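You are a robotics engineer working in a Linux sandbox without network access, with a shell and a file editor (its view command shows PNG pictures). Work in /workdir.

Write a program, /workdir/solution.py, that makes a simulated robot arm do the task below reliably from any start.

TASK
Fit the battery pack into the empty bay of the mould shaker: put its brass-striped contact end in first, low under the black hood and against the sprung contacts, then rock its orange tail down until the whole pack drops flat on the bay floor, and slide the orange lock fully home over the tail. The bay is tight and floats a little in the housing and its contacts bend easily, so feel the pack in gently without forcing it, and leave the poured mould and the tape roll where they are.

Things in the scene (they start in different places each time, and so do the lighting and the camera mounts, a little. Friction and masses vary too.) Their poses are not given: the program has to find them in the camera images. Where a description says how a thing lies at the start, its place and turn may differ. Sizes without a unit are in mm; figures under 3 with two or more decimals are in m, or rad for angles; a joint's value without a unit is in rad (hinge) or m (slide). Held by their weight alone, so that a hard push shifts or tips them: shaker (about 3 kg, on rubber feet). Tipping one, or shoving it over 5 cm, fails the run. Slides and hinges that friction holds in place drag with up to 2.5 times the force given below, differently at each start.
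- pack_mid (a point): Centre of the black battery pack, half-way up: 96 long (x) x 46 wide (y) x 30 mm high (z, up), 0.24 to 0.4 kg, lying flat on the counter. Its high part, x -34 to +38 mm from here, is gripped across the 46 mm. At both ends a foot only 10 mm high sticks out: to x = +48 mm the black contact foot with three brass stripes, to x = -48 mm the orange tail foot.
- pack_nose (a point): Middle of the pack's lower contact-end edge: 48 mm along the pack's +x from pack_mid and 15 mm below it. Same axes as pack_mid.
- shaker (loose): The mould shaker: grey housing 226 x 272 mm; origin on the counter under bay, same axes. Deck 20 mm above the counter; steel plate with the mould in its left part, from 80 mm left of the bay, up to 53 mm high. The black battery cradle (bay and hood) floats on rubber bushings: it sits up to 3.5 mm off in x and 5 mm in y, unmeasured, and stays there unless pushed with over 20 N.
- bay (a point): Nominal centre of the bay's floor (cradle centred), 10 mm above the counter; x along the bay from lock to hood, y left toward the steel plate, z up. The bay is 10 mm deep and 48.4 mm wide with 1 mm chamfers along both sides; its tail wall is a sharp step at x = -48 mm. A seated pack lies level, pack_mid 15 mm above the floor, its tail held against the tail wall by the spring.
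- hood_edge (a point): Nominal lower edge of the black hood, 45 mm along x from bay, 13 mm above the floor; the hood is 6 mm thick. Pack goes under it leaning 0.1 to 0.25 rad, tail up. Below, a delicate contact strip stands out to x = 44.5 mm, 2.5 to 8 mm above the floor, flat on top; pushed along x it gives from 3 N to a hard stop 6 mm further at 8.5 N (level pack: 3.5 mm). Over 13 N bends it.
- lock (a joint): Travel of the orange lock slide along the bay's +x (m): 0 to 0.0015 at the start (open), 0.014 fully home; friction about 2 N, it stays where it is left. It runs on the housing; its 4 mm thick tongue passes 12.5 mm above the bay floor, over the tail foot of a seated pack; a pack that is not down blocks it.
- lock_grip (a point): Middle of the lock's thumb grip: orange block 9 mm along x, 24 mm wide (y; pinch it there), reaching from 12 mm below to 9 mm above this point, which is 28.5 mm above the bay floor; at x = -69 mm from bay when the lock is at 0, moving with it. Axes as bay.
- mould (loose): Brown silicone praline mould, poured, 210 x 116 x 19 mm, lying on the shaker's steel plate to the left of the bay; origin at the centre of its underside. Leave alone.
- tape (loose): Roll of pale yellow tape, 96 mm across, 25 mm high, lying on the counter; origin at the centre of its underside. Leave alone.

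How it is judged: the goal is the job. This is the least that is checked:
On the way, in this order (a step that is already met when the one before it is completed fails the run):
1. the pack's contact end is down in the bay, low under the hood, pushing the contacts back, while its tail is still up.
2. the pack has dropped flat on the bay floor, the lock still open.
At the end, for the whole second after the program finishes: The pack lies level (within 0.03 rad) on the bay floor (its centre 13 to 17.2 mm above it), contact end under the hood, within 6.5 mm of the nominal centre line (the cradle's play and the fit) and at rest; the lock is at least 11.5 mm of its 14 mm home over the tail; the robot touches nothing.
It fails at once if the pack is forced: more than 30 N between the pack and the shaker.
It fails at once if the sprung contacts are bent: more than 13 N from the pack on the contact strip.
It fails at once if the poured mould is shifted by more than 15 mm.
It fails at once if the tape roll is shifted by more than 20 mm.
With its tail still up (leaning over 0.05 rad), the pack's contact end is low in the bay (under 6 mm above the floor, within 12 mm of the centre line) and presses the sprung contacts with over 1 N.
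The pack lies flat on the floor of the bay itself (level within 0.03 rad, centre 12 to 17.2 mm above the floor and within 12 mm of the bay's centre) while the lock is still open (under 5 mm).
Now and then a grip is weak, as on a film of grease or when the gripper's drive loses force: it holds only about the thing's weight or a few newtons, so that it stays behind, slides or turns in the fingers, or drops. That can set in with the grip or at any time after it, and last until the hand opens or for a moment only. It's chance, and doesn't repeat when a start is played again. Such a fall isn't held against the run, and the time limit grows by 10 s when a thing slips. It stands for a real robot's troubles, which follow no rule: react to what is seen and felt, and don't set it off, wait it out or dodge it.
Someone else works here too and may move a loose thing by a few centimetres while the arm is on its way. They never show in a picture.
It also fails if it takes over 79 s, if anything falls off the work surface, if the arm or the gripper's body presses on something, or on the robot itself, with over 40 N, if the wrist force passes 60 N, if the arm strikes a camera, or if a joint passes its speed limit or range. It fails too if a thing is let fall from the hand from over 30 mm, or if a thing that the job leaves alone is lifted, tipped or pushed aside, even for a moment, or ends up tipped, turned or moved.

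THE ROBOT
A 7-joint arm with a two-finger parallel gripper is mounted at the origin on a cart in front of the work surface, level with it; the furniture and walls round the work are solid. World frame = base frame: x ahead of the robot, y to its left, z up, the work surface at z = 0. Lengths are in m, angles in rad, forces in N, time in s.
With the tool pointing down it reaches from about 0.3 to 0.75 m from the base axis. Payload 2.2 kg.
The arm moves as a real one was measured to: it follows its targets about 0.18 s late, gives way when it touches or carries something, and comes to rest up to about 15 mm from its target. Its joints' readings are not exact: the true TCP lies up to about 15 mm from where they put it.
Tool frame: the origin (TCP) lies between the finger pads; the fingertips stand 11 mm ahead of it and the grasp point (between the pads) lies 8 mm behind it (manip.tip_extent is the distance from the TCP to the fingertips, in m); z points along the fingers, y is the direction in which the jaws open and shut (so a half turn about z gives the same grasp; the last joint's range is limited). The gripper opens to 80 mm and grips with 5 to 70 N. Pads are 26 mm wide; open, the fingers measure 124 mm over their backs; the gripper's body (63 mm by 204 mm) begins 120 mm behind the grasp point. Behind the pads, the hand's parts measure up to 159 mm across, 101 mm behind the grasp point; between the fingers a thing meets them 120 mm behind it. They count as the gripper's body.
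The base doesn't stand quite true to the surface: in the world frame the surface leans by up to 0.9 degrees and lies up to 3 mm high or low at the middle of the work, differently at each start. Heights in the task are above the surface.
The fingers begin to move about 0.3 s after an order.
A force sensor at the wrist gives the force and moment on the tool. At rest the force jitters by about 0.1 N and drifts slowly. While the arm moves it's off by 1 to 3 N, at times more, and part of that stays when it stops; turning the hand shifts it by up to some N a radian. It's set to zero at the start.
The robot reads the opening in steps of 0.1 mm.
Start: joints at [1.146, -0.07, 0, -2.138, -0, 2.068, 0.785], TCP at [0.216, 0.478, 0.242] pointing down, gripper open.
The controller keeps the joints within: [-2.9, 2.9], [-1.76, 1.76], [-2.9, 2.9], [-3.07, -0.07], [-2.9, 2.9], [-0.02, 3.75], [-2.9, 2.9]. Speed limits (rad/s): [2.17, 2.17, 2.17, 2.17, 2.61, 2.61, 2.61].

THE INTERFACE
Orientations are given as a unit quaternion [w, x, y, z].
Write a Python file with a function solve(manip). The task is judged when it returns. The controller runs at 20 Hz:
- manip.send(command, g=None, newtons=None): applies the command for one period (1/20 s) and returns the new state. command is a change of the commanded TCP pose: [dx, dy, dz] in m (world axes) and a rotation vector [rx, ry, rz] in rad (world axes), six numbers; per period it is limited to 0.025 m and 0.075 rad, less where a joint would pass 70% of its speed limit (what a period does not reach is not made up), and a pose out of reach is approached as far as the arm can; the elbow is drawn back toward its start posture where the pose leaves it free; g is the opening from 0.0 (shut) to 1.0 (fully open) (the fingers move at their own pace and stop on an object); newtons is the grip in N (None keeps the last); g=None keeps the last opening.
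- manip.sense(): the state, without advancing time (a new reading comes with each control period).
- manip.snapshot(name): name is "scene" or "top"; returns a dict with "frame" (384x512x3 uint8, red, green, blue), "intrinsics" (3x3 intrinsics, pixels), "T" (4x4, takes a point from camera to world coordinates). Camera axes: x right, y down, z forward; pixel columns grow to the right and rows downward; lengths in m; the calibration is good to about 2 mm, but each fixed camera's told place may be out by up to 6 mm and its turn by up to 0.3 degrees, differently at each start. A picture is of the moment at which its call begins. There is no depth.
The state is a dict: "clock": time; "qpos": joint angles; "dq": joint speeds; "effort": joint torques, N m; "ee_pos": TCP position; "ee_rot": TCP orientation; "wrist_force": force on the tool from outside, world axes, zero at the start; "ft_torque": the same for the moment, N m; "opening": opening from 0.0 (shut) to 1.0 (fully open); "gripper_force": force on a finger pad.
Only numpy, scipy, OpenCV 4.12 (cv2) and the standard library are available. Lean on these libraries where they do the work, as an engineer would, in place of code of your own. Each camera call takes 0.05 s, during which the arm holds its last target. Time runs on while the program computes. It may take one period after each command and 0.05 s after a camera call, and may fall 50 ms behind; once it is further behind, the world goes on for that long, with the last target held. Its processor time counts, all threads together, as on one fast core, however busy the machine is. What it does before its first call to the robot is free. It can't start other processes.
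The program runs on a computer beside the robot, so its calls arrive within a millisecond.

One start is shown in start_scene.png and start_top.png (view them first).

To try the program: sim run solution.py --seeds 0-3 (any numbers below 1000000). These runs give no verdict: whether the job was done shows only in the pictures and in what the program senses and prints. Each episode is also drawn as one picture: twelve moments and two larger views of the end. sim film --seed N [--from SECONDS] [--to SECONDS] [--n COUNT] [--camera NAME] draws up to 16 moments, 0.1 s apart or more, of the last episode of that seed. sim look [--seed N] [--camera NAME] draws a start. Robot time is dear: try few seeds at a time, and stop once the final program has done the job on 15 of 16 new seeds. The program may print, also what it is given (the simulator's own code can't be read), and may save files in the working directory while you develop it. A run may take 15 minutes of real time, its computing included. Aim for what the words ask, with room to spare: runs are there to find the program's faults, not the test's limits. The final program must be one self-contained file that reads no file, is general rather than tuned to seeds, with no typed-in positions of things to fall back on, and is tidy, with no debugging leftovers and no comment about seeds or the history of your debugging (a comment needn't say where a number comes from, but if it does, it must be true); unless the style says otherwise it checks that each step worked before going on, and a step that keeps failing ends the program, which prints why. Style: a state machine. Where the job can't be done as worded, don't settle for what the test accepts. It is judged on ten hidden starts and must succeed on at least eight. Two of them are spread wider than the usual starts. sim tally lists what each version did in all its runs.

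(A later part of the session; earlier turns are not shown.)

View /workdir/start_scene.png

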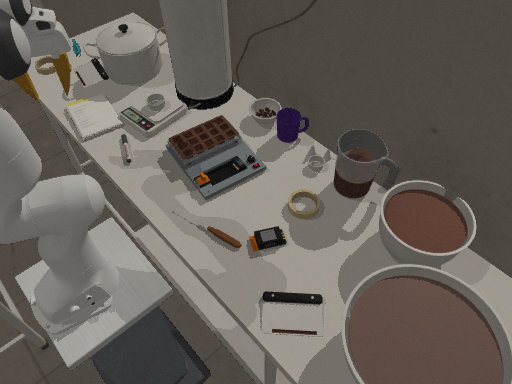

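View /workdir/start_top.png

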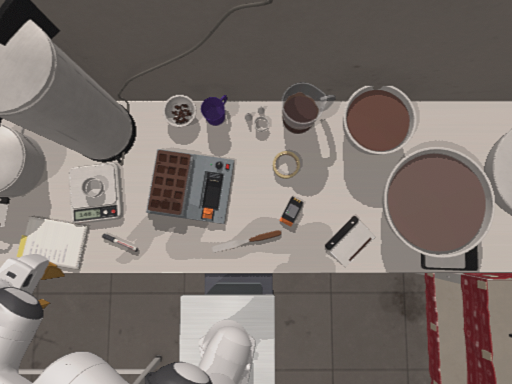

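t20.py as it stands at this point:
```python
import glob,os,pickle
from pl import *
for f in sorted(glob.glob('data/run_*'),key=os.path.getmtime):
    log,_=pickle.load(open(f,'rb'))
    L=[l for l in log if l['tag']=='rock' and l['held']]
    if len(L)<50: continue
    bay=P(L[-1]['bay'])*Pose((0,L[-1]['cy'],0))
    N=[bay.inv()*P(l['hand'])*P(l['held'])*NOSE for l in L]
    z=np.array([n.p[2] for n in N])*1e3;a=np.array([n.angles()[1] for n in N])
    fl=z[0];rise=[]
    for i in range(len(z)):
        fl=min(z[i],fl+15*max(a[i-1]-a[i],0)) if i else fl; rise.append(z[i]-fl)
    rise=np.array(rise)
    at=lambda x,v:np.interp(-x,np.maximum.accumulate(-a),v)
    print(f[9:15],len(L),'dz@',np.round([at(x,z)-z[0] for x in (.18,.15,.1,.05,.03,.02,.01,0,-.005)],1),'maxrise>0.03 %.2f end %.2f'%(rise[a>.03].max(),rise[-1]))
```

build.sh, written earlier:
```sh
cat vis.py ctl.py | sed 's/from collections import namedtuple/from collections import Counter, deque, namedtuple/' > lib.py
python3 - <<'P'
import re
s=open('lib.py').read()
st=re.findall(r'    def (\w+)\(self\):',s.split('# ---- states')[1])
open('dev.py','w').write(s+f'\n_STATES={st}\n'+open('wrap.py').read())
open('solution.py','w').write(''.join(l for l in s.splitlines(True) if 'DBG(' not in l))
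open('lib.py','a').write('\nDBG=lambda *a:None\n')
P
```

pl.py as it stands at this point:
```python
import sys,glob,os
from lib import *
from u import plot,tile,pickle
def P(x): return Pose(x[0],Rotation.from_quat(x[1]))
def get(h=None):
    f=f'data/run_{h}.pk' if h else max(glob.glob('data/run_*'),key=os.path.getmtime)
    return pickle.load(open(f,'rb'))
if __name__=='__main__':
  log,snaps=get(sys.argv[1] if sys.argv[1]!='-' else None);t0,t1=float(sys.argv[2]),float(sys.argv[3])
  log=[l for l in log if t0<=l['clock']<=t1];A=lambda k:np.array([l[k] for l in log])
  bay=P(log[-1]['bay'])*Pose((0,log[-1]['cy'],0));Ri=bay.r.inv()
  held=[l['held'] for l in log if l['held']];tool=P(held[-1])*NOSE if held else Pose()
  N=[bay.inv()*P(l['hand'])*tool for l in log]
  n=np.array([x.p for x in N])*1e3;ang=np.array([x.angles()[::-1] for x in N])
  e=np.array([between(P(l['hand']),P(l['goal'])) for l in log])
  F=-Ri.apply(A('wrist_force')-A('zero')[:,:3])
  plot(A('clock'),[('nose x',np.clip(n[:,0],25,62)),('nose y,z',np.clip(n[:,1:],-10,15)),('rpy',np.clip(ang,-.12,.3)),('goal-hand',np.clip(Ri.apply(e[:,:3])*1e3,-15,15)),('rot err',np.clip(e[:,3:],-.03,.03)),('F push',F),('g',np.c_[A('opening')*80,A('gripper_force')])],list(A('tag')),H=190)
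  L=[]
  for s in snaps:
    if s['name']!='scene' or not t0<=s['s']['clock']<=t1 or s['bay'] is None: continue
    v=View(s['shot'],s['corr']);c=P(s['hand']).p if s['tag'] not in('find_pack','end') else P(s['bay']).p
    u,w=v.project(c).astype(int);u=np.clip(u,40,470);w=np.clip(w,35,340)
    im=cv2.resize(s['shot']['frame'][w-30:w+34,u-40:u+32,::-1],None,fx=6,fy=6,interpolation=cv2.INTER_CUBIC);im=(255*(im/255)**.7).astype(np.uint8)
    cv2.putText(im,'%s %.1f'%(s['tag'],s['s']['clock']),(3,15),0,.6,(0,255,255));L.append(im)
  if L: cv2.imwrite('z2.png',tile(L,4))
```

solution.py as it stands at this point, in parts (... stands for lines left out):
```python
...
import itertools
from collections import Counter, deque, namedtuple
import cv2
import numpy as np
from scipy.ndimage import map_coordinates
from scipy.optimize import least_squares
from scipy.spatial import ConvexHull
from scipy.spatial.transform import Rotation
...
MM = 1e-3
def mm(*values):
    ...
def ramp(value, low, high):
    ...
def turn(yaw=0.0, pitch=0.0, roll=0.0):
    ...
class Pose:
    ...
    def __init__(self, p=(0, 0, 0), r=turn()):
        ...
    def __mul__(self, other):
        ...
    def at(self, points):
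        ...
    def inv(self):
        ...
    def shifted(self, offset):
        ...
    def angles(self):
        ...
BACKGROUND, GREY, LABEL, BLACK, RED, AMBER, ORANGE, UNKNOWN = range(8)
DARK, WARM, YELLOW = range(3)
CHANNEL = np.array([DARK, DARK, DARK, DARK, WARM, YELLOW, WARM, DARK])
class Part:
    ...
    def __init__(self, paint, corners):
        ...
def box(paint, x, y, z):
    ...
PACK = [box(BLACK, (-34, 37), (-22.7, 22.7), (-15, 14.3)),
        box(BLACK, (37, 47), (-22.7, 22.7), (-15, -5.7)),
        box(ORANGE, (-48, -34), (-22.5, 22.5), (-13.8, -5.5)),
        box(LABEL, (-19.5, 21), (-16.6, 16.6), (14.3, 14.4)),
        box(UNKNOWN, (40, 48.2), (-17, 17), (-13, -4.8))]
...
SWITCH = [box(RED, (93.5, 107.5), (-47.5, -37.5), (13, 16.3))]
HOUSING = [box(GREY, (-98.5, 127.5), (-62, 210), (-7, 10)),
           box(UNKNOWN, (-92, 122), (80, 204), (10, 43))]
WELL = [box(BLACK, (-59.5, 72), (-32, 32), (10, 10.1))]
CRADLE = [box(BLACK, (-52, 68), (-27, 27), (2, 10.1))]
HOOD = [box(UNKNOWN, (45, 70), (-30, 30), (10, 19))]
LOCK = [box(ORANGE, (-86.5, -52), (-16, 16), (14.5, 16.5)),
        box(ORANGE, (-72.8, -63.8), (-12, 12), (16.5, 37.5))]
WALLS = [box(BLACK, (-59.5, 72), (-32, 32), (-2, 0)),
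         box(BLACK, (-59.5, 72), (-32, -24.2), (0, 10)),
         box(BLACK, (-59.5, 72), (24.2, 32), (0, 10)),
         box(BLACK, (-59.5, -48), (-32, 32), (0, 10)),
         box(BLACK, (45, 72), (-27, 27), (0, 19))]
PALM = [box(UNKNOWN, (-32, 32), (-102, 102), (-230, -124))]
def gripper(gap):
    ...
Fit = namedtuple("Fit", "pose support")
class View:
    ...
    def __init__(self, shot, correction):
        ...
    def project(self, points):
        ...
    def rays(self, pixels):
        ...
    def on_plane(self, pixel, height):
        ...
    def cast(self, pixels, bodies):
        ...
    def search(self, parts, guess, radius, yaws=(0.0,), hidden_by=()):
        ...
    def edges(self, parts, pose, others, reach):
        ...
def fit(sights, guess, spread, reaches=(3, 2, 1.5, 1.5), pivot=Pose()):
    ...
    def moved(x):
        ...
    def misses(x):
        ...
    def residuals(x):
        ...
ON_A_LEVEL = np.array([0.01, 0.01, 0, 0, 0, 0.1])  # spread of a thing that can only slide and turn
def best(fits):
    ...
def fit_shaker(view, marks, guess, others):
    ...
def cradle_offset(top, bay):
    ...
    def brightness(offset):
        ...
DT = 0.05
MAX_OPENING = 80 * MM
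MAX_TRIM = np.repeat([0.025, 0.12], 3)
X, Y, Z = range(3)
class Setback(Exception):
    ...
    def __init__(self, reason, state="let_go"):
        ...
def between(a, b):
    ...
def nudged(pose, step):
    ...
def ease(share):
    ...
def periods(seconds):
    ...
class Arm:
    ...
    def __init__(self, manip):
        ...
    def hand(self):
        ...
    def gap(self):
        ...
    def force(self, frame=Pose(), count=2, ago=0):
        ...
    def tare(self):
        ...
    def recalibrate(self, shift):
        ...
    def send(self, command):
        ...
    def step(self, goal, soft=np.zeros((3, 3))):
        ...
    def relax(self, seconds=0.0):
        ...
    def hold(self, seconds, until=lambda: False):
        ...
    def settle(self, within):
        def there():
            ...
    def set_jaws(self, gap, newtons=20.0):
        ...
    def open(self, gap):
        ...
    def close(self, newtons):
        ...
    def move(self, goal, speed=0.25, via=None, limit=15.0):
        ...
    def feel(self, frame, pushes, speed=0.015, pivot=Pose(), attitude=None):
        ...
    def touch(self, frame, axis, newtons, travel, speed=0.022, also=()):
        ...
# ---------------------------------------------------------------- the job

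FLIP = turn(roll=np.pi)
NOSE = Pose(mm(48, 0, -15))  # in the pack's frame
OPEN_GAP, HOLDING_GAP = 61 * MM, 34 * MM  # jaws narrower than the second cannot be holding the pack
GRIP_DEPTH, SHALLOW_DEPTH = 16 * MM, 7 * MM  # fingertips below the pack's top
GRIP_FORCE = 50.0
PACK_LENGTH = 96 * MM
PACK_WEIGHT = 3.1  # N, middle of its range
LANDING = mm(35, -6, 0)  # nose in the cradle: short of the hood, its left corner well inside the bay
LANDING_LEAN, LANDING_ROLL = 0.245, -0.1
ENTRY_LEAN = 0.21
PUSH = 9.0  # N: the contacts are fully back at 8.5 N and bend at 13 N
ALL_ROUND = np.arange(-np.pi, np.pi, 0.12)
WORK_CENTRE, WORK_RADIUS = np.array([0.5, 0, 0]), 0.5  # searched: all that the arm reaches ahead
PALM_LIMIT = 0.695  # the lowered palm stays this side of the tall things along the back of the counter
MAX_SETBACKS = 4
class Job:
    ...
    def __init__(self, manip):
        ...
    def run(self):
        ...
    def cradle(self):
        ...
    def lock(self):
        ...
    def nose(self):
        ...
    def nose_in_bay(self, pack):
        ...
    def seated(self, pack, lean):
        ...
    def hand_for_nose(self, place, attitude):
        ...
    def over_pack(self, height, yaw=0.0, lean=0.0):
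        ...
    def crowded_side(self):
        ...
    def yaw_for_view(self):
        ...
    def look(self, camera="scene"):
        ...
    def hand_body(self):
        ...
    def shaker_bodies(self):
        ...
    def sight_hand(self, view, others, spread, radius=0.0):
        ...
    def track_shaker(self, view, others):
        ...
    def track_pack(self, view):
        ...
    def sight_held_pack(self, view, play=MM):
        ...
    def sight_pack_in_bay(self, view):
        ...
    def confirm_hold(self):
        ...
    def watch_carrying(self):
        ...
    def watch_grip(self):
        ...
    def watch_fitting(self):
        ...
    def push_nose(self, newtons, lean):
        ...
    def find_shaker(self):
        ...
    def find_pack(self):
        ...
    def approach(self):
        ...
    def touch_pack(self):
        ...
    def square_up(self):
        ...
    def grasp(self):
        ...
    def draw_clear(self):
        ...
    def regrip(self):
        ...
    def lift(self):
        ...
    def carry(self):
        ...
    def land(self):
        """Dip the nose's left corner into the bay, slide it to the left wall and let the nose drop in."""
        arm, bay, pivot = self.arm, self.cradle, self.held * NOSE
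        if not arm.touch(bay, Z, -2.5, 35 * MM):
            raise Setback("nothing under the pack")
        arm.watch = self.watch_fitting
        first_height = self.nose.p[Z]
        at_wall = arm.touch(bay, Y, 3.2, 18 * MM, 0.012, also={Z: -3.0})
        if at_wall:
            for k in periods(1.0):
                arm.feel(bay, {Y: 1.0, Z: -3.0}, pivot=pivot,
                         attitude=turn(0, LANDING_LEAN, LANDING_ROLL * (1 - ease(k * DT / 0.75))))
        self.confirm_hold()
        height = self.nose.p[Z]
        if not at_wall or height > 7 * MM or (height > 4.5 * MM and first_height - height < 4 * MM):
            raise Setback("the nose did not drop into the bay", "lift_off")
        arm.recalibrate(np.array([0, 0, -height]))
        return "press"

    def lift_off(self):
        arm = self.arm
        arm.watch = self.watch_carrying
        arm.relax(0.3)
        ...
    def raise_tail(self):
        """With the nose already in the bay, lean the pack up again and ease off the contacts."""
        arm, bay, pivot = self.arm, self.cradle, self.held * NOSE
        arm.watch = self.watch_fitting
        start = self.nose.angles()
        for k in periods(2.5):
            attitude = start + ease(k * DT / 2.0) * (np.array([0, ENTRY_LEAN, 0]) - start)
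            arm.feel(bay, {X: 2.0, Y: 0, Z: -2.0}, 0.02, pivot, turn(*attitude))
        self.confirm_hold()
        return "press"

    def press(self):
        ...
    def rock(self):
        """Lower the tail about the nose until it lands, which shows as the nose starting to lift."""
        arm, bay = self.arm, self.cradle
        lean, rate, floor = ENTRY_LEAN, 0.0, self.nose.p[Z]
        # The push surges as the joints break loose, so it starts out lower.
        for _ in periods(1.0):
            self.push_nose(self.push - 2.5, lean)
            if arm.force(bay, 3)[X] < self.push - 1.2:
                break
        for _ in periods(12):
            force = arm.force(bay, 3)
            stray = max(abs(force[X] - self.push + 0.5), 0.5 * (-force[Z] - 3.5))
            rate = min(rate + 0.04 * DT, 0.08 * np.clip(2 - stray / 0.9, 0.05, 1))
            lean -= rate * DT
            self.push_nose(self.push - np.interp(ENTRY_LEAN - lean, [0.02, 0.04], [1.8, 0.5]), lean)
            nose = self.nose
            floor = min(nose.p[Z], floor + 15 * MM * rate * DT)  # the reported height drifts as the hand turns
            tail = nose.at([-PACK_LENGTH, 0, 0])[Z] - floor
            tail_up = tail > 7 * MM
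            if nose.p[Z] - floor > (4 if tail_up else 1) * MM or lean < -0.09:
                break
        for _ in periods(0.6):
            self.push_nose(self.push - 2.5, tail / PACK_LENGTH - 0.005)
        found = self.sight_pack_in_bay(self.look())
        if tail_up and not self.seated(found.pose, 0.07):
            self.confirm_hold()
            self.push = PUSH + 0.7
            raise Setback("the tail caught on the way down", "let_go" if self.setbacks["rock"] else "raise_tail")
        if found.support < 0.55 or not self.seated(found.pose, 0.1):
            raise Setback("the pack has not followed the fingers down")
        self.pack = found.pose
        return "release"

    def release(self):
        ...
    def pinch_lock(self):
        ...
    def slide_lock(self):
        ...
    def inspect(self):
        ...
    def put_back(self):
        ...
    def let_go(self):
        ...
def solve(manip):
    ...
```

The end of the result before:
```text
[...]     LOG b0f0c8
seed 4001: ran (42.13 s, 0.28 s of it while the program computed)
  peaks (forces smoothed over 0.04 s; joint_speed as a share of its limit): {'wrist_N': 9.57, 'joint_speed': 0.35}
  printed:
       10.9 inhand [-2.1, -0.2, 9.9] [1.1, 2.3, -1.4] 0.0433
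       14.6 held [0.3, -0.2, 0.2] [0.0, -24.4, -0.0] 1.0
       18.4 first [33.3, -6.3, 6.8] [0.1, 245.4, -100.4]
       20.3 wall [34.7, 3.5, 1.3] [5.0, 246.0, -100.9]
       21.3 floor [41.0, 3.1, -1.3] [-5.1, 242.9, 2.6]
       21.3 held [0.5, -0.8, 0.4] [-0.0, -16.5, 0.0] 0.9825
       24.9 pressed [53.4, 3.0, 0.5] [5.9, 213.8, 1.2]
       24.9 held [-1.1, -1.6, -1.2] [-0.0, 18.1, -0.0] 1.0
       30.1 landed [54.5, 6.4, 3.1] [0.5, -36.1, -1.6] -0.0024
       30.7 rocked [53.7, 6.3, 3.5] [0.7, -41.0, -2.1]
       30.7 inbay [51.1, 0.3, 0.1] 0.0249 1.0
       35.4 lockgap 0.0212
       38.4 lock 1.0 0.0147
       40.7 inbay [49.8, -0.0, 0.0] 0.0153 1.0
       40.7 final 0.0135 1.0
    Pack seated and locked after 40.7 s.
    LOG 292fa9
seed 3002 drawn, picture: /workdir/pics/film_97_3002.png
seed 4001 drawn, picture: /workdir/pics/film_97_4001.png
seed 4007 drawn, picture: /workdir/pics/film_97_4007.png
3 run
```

```bash
cd /workdir && sed -i 's/np.clip(ang,-.12,.3)/np.clip(ang,-.08,.06)/' pl.py && python3 pl.py 292fa9 27.5 33 && cp z.png z4.png && python3 pl.py 157faf 27 32
```

View /workdir/z4.png

View /workdir/z.png

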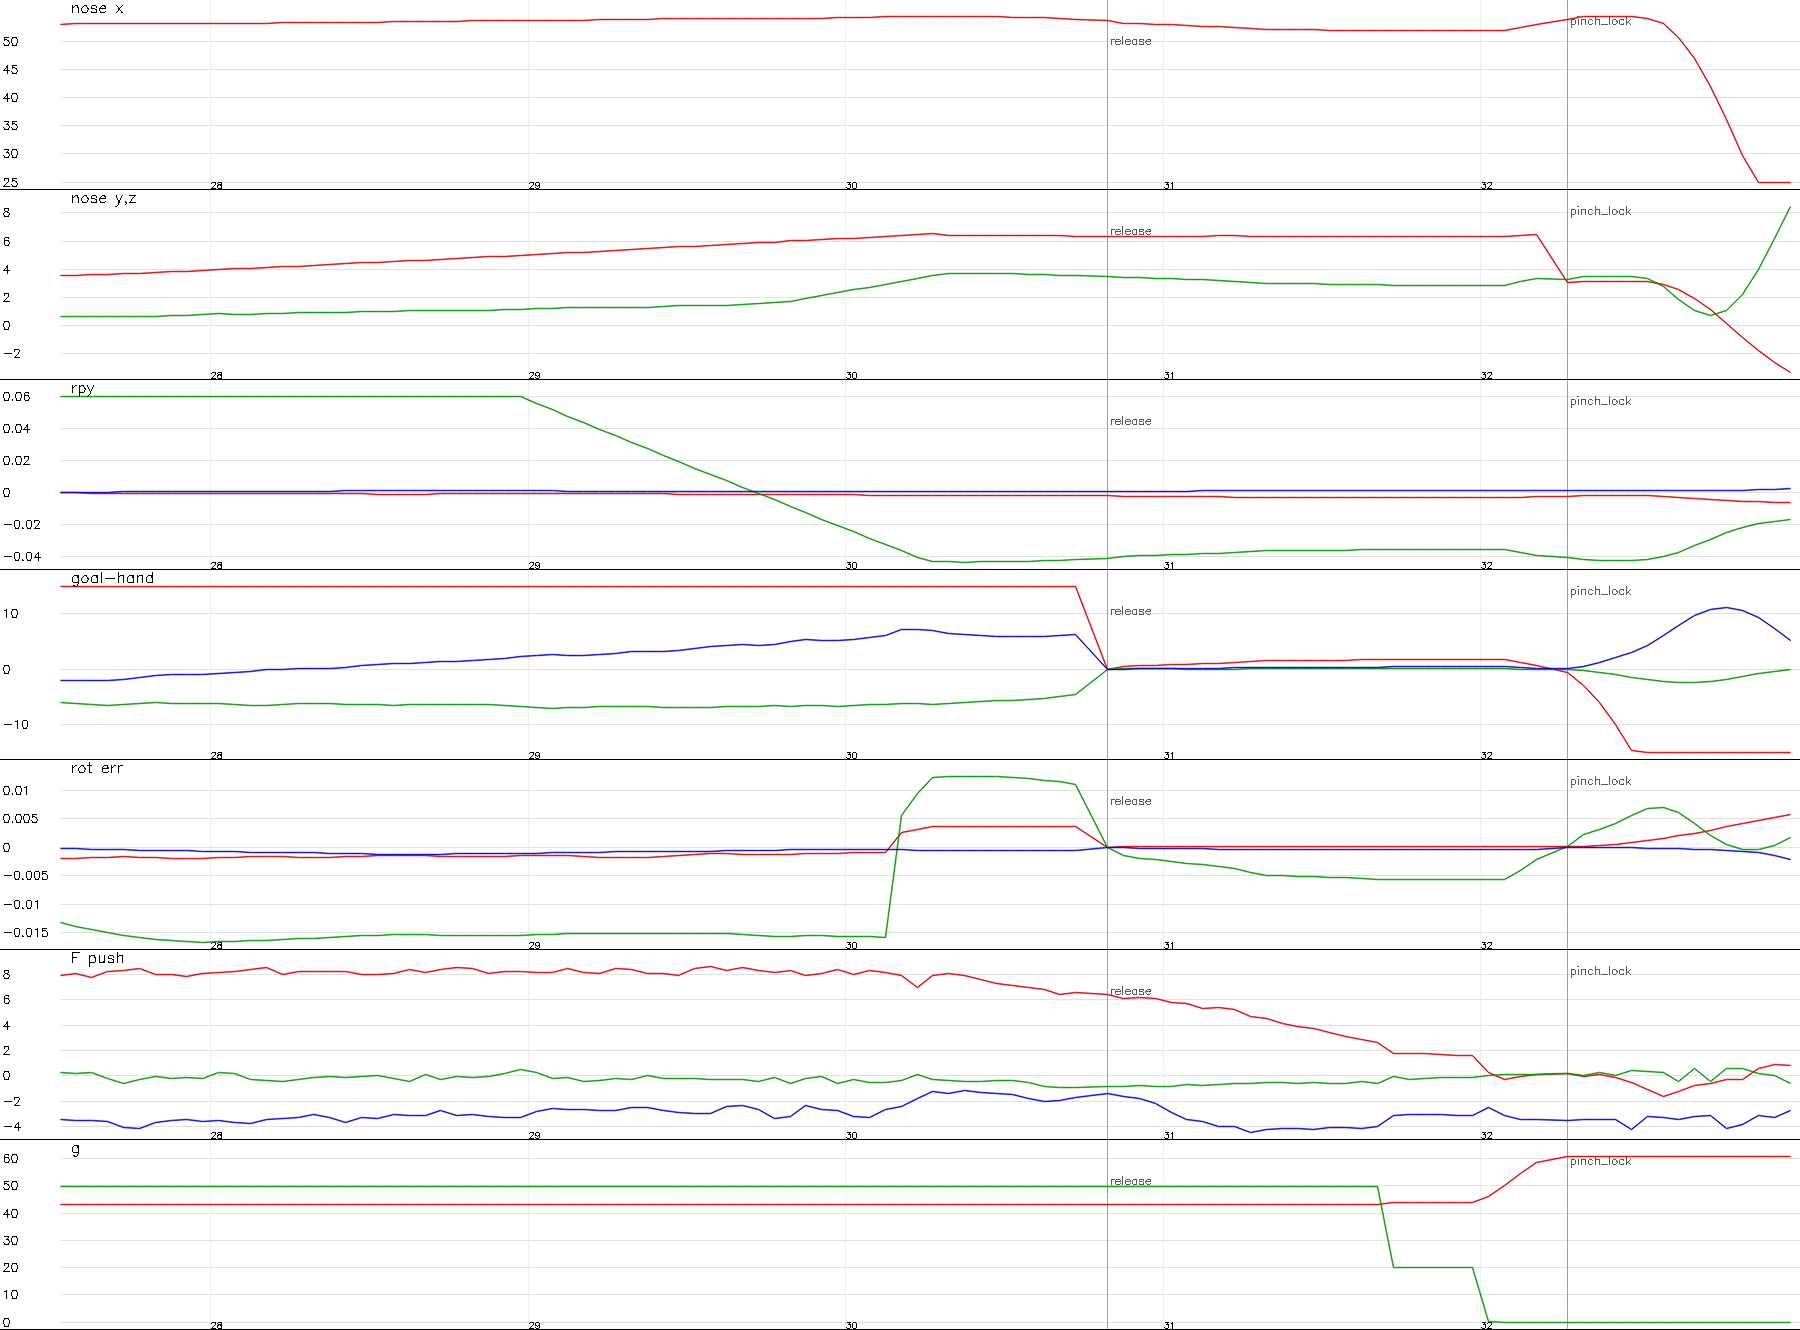

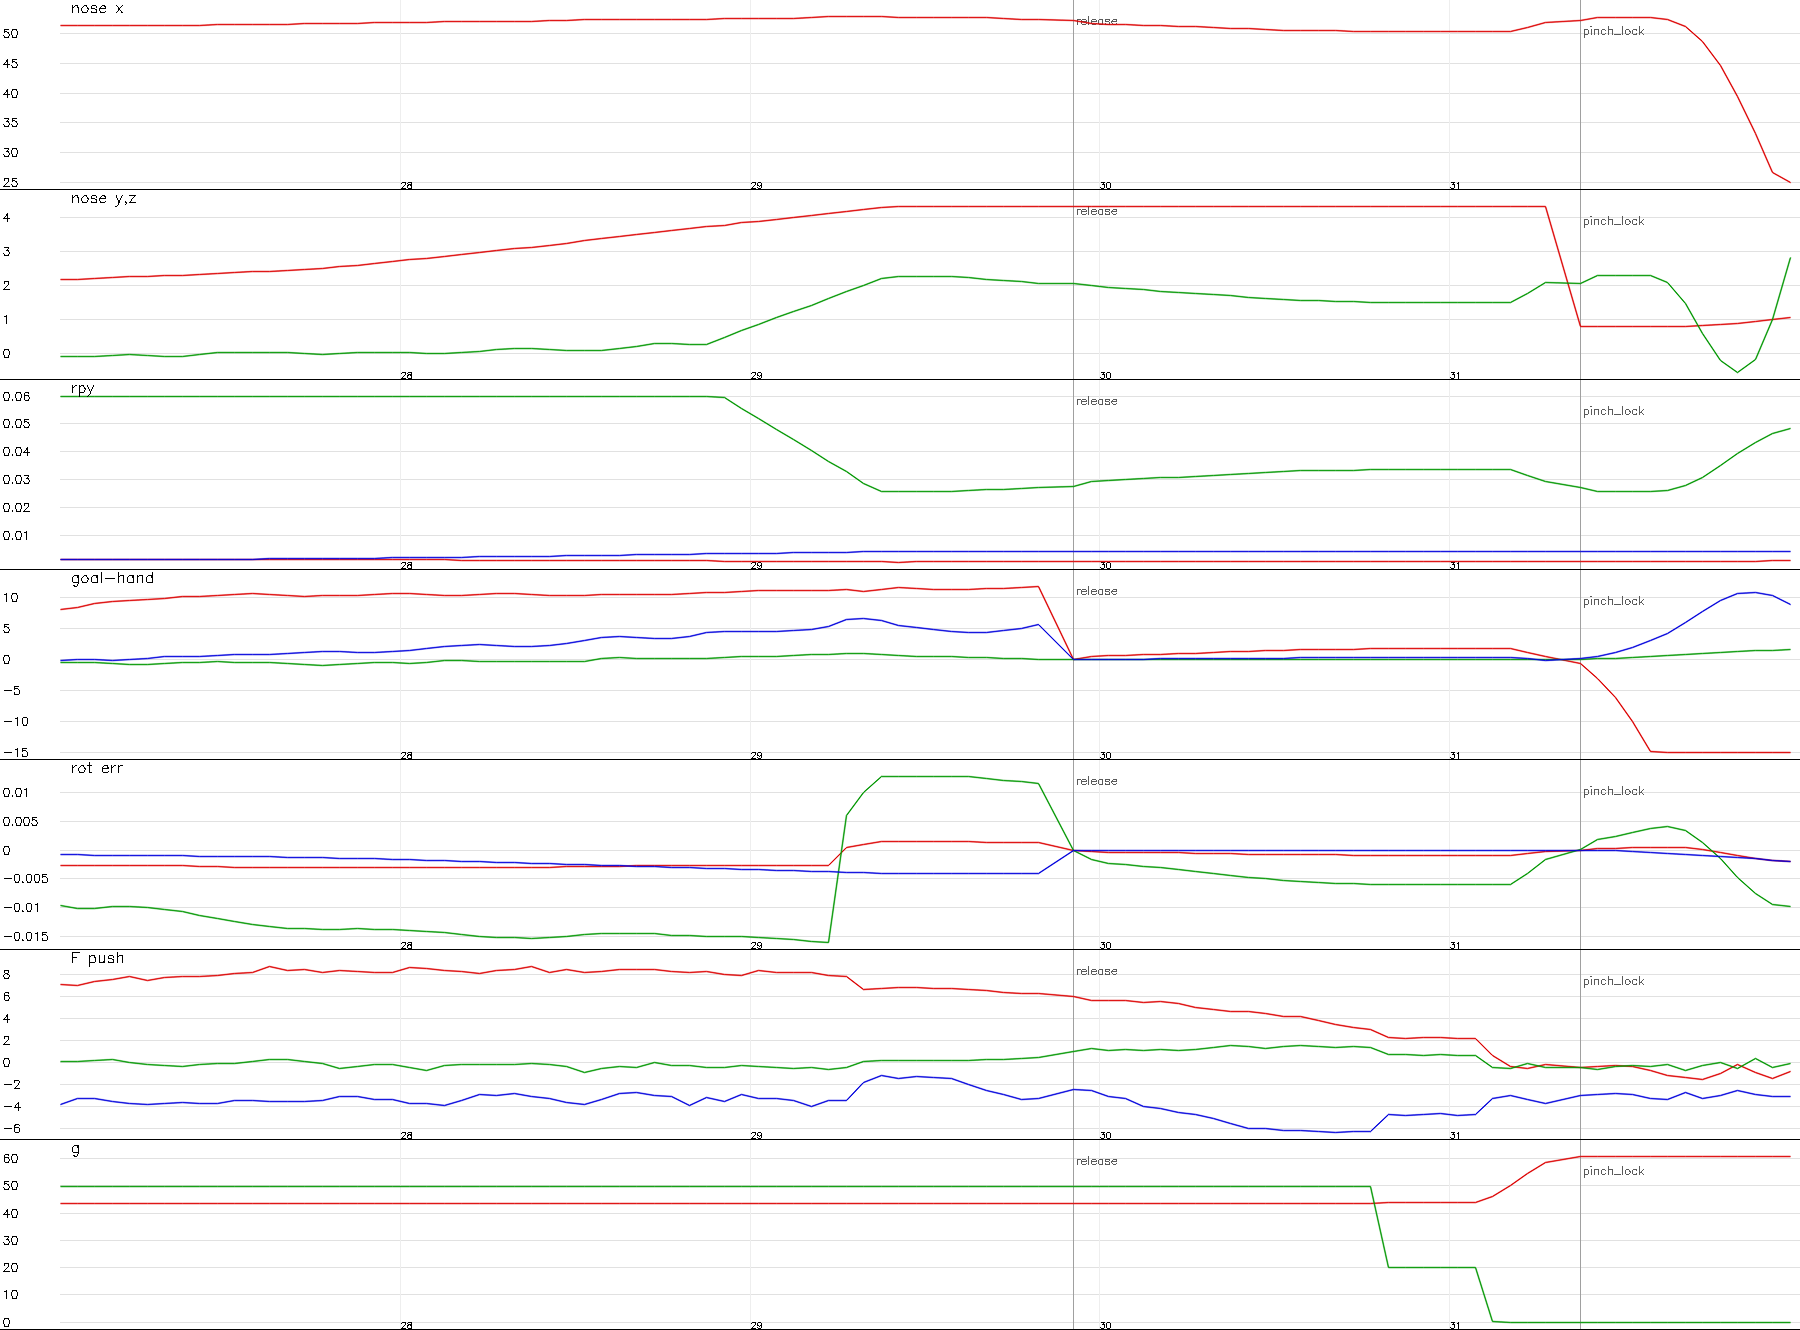

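```bash
cd /workdir && python3 - <<'E'
s=open('ctl.py').read()
a=s.index('            nose = self.nose\n            floor = min(');b=s.index('            self.confirm_hold()\n            self.push = PUSH')
s=s[:a]+'''            height = self.nose.p[Z]
            floor = min(height, floor + 15 * MM * rate * DT)  # the reported height drifts as the hand turns
            if (height > floor + MM and lean < 0.12) or lean < -0.09:
                break
        lean = self.nose.angles()[1]
        DBG('landed', self.nose.p, self.nose.angles())
        for _ in periods(0.4):
            self.push_nose(self.push - 2.5, lean)
        found = self.sight_pack_in_bay(self.look())
        if lean > 0.05 and not self.seated(found.pose, 0.07):
'''+s[b:]
s=s.replace('PACK_LENGTH = 96 * MM\n','')
s=s.replace('"""Lower the tail about the nose until it lands, which shows as the nose starting to lift."""','"""Lower the tail about the nose until it lands; turning further makes the nose seem to rise."""')
open('ctl.py','w').write(s)
E
sh build.sh; sed -i 's/rise\[a>.03\]/rise[(a>.03)\&(a<.14)]/' t20.py; python3 t20.py | awk '{print $1,$(NF-2)}' | tr '\n' ';'; echo; sed -n '/def rock/,/def release/p' solution.py; echo '{}' > fault.json; grep -n -iE "dbg|seed" solution.py; awk 'length>120' solution.py; md5sum solution.py; sim run solution.py --seeds 5000-5007 2>&1 | grep -v drawn
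```

```text
a16c17 0.22;6bcfbb 0.05;aded68 0.00;16e8f9 0.00;9ca460 0.01;136b76 0.00;2e7a1a 0.00;d6100c 0.51;8fe7d7 0.01;ed53e2 0.00;29ce46 0.00;45c156 0.01;b4dd0c 0.00;e0e067 0.00;f6fd1f 0.01;f7be92 0.05;a64fb6 0.03;0baf24 0.16;157faf 1.08;b0f0c8 0.02;292fa9 0.00;
    def rock(self):
        """Lower the tail about the nose until it lands; turning further makes the nose seem to rise."""
        arm, bay = self.arm, self.cradle
        lean, rate, floor = ENTRY_LEAN, 0.0, self.nose.p[Z]
        # The push surges as the joints break loose, so it starts out lower.
        for _ in periods(1.0):
            self.push_nose(self.push - 2.5, lean)
            if arm.force(bay, 3)[X] < self.push - 1.2:
                break
        for _ in periods(12):
            force = arm.force(bay, 3)
            stray = max(abs(force[X] - self.push + 0.5), 0.5 * (-force[Z] - 3.5))
            rate = min(rate + 0.04 * DT, 0.08 * np.clip(2 - stray / 0.9, 0.05, 1))
            lean -= rate * DT
            self.push_nose(self.push - np.interp(ENTRY_LEAN - lean, [0.02, 0.04], [1.8, 0.5]), lean)
            height = self.nose.p[Z]
            floor = min(height, floor + 15 * MM * rate * DT)  # the reported height drifts as the hand turns
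            if (height > floor + MM and lean < 0.12) or lean < -0.09:
                break
        lean = self.nose.angles()[1]
        for _ in periods(0.4):
            self.push_nose(self.push - 2.5, lean)
        found = self.sight_pack_in_bay(self.look())
        if lean > 0.05 and not self.seated(found.pose, 0.07):
            self.confirm_hold()
            self.push = PUSH + 0.7
            raise Setback("the tail caught on the way down", "let_go" if self.setbacks["rock"] else "raise_tail")
        if found.support < 0.55 or not self.seated(found.pose, 0.1):
            raise Setback("the pack has not followed the fingers down")
        self.pack = found.pose
        return "release"

    def release(self):
7eea52a619ce142caebd6712d8034c7d  solution.py
seed 5000: ran (42.83 s, 0.43 s of it while the program computed)
  peaks (forces smoothed over 0.04 s; joint_speed as a share of its limit): {'wrist_N': 9.5, 'joint_speed': 0.35}; upsets: ['pack was moved 32 mm at 2.6 s']
  printed:
    Pack seated and locked after 41.5 s.
seed 5001: ran (39.86 s, 0.41 s of it while the program computed)
  peaks (forces smoothed over 0.04 s; joint_speed as a share of its limit): {'wrist_N': 9.78, 'joint_speed': 0.27}
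  printed:
    Pack seated and locked after 38.5 s.
seed 5002: ran (40.83 s, 0.42 s of it while the program computed)
  peaks (forces smoothed over 0.04 s; joint_speed as a share of its limit): {'wrist_N': 8.93, 'joint_speed': 0.32}; upsets: ['pack was moved 31 mm at 3.0 s']
  printed:
    Pack seated and locked after 39.5 s.
seed 5003: ran (41.31 s, 0.41 s of it while the program computed)
  peaks (forces smoothed over 0.04 s; joint_speed as a share of its limit): {'wrist_N': 9.09, 'joint_speed': 0.33}; upsets: ['pack was moved 25 mm at 2.9 s']
  printed:
    Pack seated and locked after 40.0 s.
seed 5004: ran (40.46 s, 0.41 s of it while the program computed)
  peaks (forces smoothed over 0.04 s; joint_speed as a share of its limit): {'wrist_N': 8.96, 'joint_speed': 0.35}
  printed:
    Pack seated and locked after 39.1 s.
seed 5005: ran (41.04 s, 0.44 s of it while the program computed)
  peaks (forces smoothed over 0.04 s; joint_speed as a share of its limit): {'wrist_N': 9.21, 'joint_speed': 0.32}
  printed:
    Pack seated and locked after 39.7 s.
seed 5006: ran (39.23 s, 0.43 s of it while the program computed)
  peaks (forces smoothed over 0.04 s; joint_speed as a share of its limit): {'wrist_N': 9.45, 'joint_speed': 0.34}
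  printed:
    Pack seated and locked after 37.9 s.
seed 5007: ran (39.03 s, 0.43 s of it while the program computed)
  peaks (forces smoothed over 0.04 s; joint_speed as a share of its limit): {'wrist_N': 9.42, 'joint_speed': 0.29}
  printed:
    Pack seated and locked after 37.7 s.
8 run
```

```bash
cd /workdir && sim run solution.py --seeds 5008-5015 2>&1 | grep -v drawn; python3 -c "
import cv2,numpy as np,glob,os
L=[];T=[]
for s in range(5000,5016):
    f=max(glob.glob(f'pics/film_*_{s}.png'),key=os.path.getmtime);a=cv2.imread(f)
    sc=a[675:,600:];h=sc.astype(int)
    m=((h[...,2]>150)&(h[...,2]-h[...,0]>110)&(h[...,2]-h[...,1]>55)&(h[...,1]>80)).astype(np.float32);m[300:]=0;m[:,:200]=0;m[:,420:]=0
    _,_,_,(u,v)=cv2.minMaxLoc(cv2.GaussianBlur(m,(0,0),5))
    c=(255*(cv2.resize(sc[v-45:v+30,u-30:u+70],None,fx=4.5,fy=4.5,interpolation=cv2.INTER_CUBIC)/255)**.65).astype(np.uint8)
    cv2.putText(c,str(s),(4,20),0,.7,(0,0,255),2);L.append(c)
    t=np.hstack([cv2.resize(a[:225,:300],(240,180),interpolation=cv2.INTER_AREA),cv2.resize(sc,(240,180),interpolation=cv2.INTER_AREA)]);T.append(t)
g=lambda L:np.vstack([np.hstack(L[i:i+4]) for i in range(0,16,4)])
cv2.imwrite('z.png',g(L));cv2.imwrite('z2.png',g(T))"; sim tally | tail -6; md5sum solution.py
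```

View /workdir/z.png

View /workdir/z2.png

```text
seed 5008: ran (39.15 s, 0.3 s of it while the program computed)
  peaks (forces smoothed over 0.04 s; joint_speed as a share of its limit): {'wrist_N': 9.02, 'joint_speed': 0.36}
  printed:
    Pack seated and locked after 37.8 s.
seed 5009: ran (40.13 s, 0.43 s of it while the program computed)
  peaks (forces smoothed over 0.04 s; joint_speed as a share of its limit): {'wrist_N': 9.42, 'joint_speed': 0.34}; upsets: ['pack was moved 29 mm at 2.9 s']
  printed:
    Pack seated and locked after 38.8 s.
seed 5010: ran (42.74 s, 0.39 s of it while the program computed)
  peaks (forces smoothed over 0.04 s; joint_speed as a share of its limit): {'wrist_N': 9.57, 'joint_speed': 0.34}; upsets: ['pack was moved 34 mm at 3.0 s']
  printed:
    Pack seated and locked after 41.4 s.
seed 5011: ran (39.85 s, 0.3 s of it while the program computed)
  peaks (forces smoothed over 0.04 s; joint_speed as a share of its limit): {'wrist_N': 9.2, 'joint_speed': 0.36}
  printed:
    Pack seated and locked after 38.5 s.
seed 5012: ran (40.1 s, 0.4 s of it while the program computed)
  peaks (forces smoothed over 0.04 s; joint_speed as a share of its limit): {'wrist_N': 9.8, 'joint_speed': 0.36}
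  printed:
    Pack seated and locked after 38.8 s.
seed 5013: ran (41.12 s, 0.47 s of it while the program computed)
  peaks (forces smoothed over 0.04 s; joint_speed as a share of its limit): {'wrist_N': 9.74, 'joint_speed': 0.32}; upsets: ['pack was moved 25 mm at 3.0 s']
  printed:
    Pack seated and locked after 39.8 s.
seed 5014: ran (41.58 s, 0.42 s of it while the program computed)
  peaks (forces smoothed over 0.04 s; joint_speed as a share of its limit): {'wrist_N': 9.17, 'joint_speed': 0.36}
  printed:
    Pack seated and locked after 40.2 s.
seed 5015: ran (51.39 s, 0.39 s of it while the program computed)
  peaks (forces smoothed over 0.04 s; joint_speed as a share of its limit): {'wrist_N': 10.69, 'joint_speed': 0.32}; upsets: ['pack was moved 31 mm at 3.1 s']
  printed:
    9.3 s, touch_pack: the pack lies too far back to be gripped as it is
    Pack seated and locked after 50.0 s.
8 run
version 12, dev.py: 3 runs, on seeds 119,3002,3005; peak wrist force 14 N, highest fall 0 mm, largest shift of a thing to be left alone 0 mm
version 13, dev.py: 2 runs, on seeds 3002,3005; peak wrist force 9 N, highest fall 0 mm, largest shift of a thing to be left alone 0 mm
version 14, dev.py: 3 runs, on seeds 119,3005,4007; peak wrist force 9 N, highest fall 0 mm, largest shift of a thing to be left alone 0 mm
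version 15, solution.py: 8 runs, on seeds 4000-4007; peak wrist force 13 N, highest fall 1 mm, largest shift of a thing to be left alone 0 mm
version 16, dev.py: 3 runs, on seeds 3002,4001,4007; peak wrist force 10 N, highest fall 0 mm, largest shift of a thing to be left alone 0 mm
version 17, solution.py as it stands: 16 runs, on seeds 5000-5015; peak wrist force 11 N, highest fall 0 mm, largest shift of a thing to be left alone 0 mm
7eea52a619ce142caebd6712d8034c7d  solution.py
```

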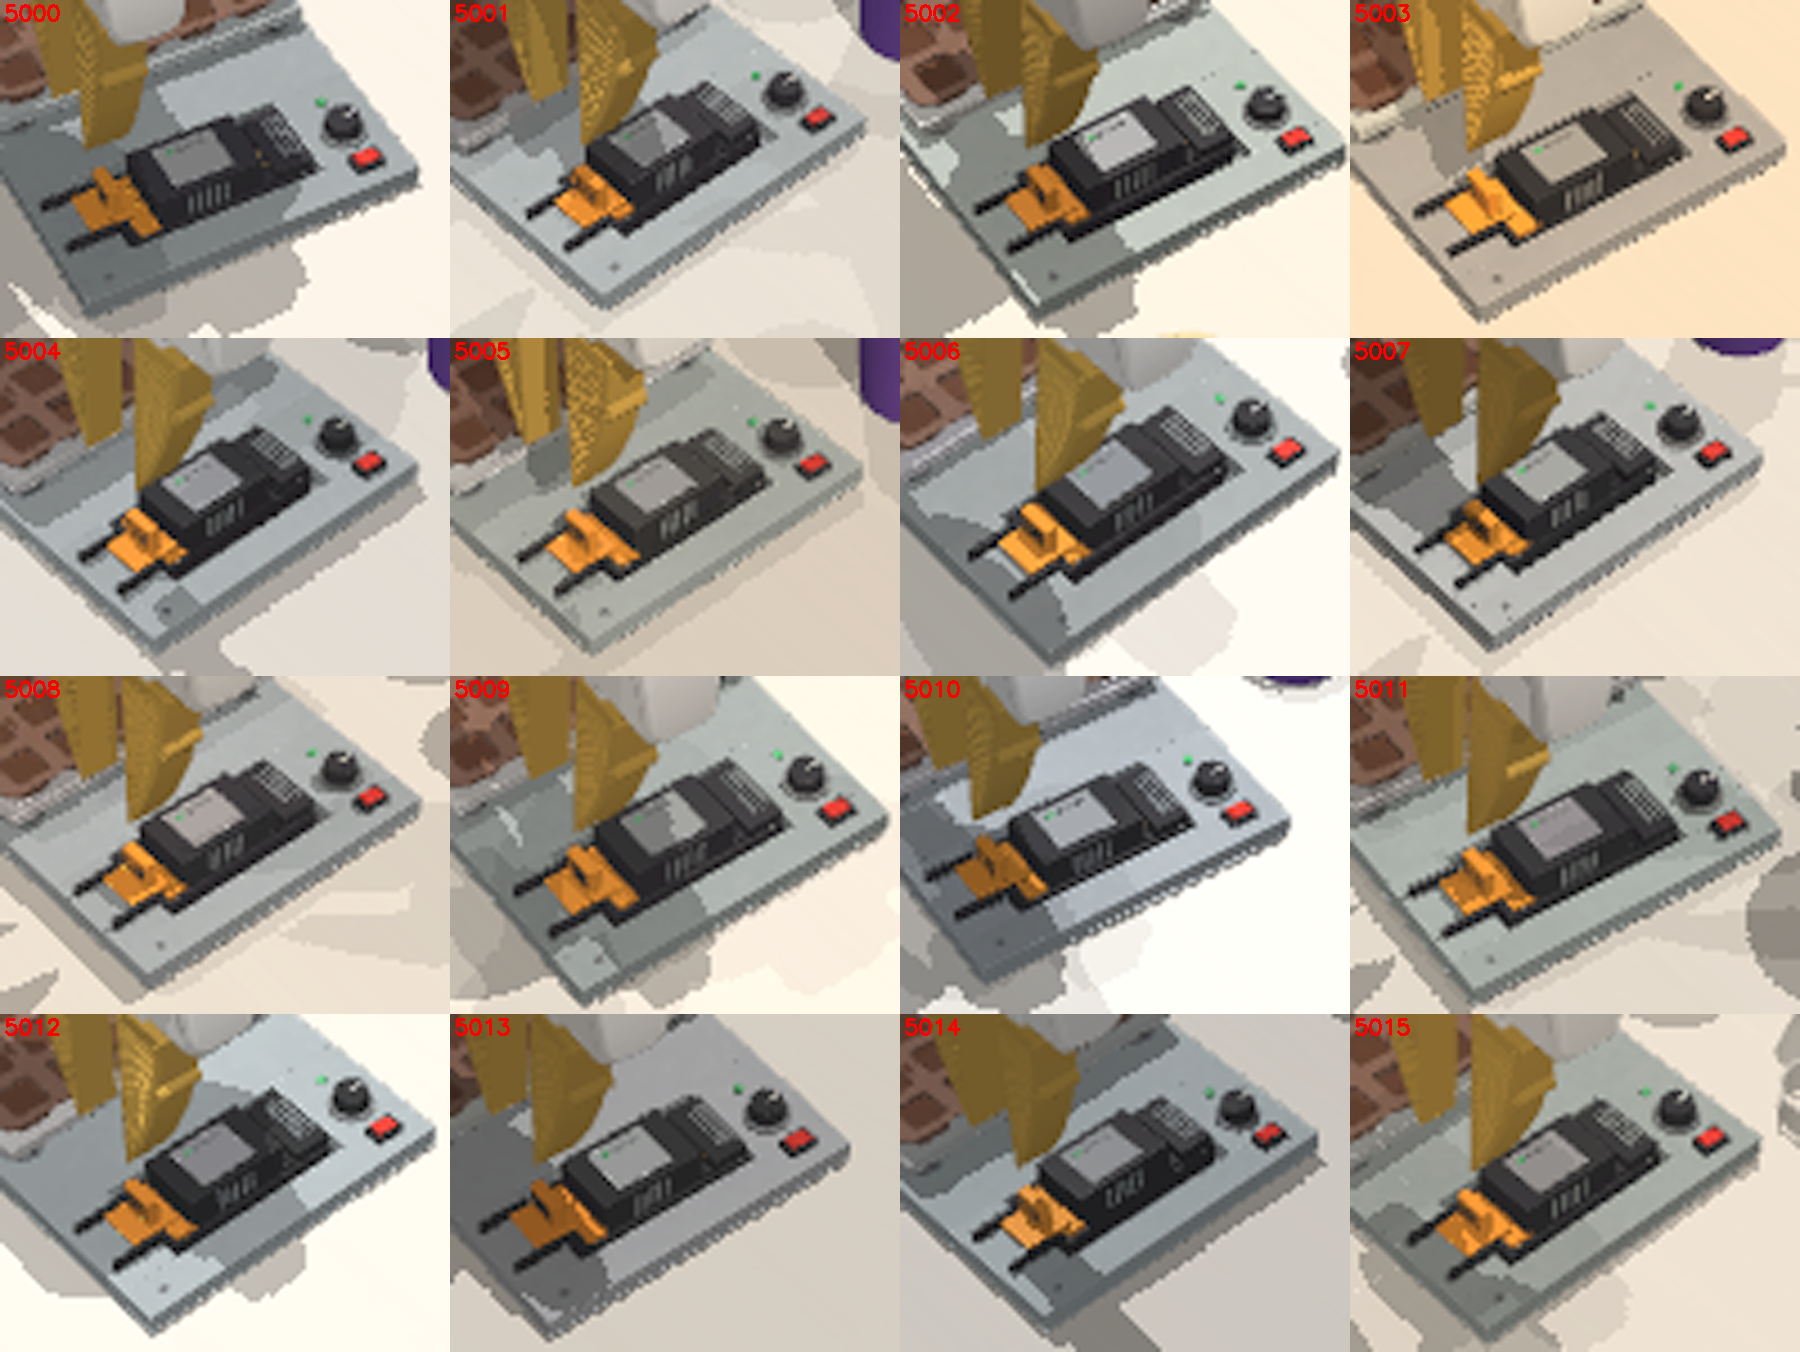

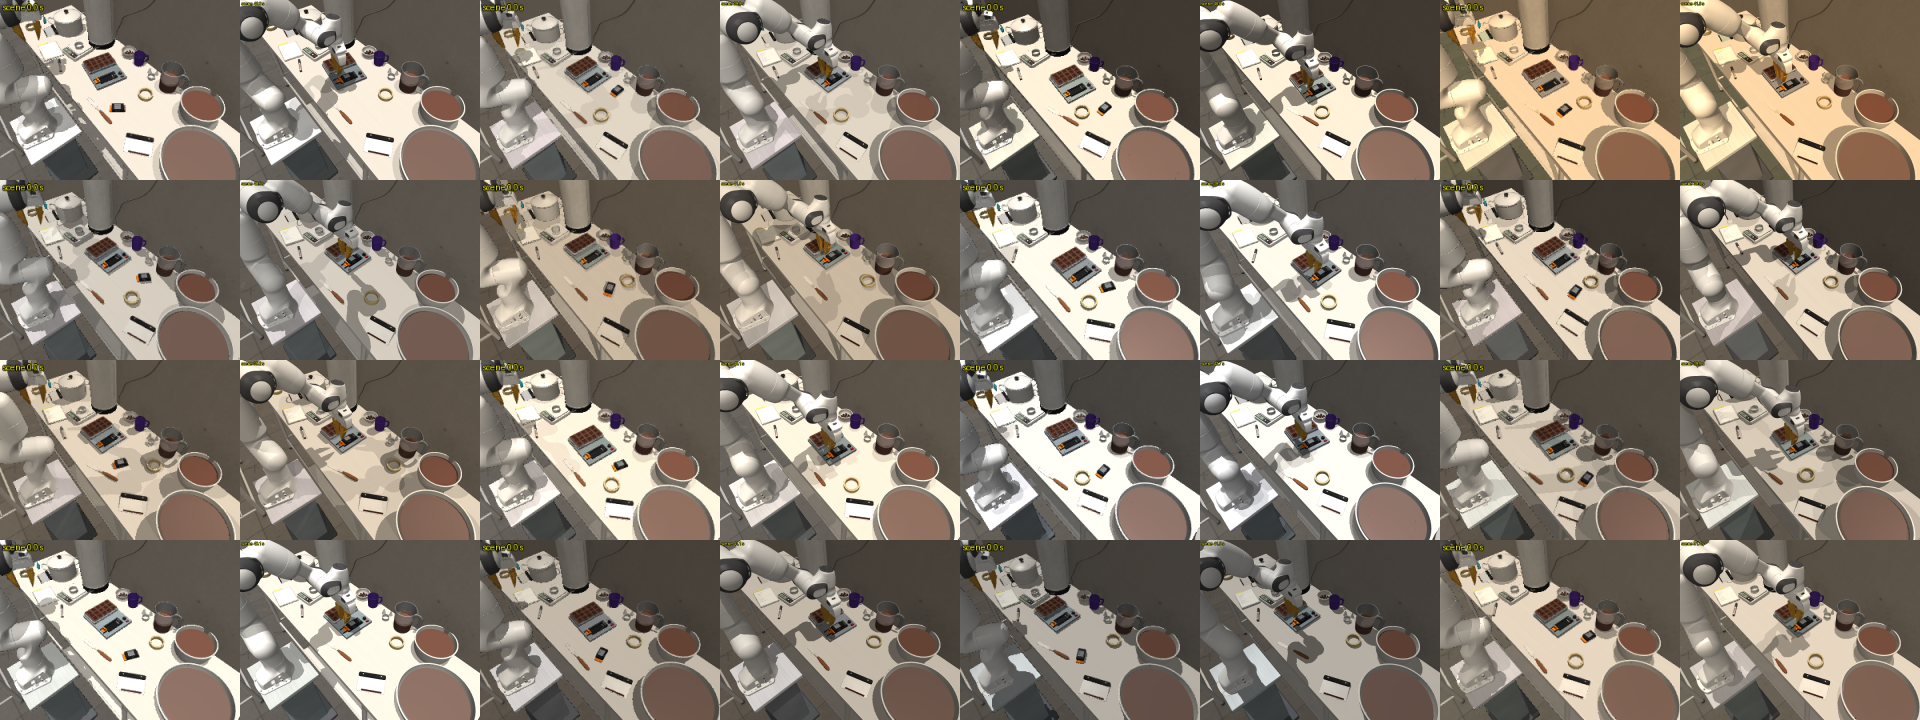

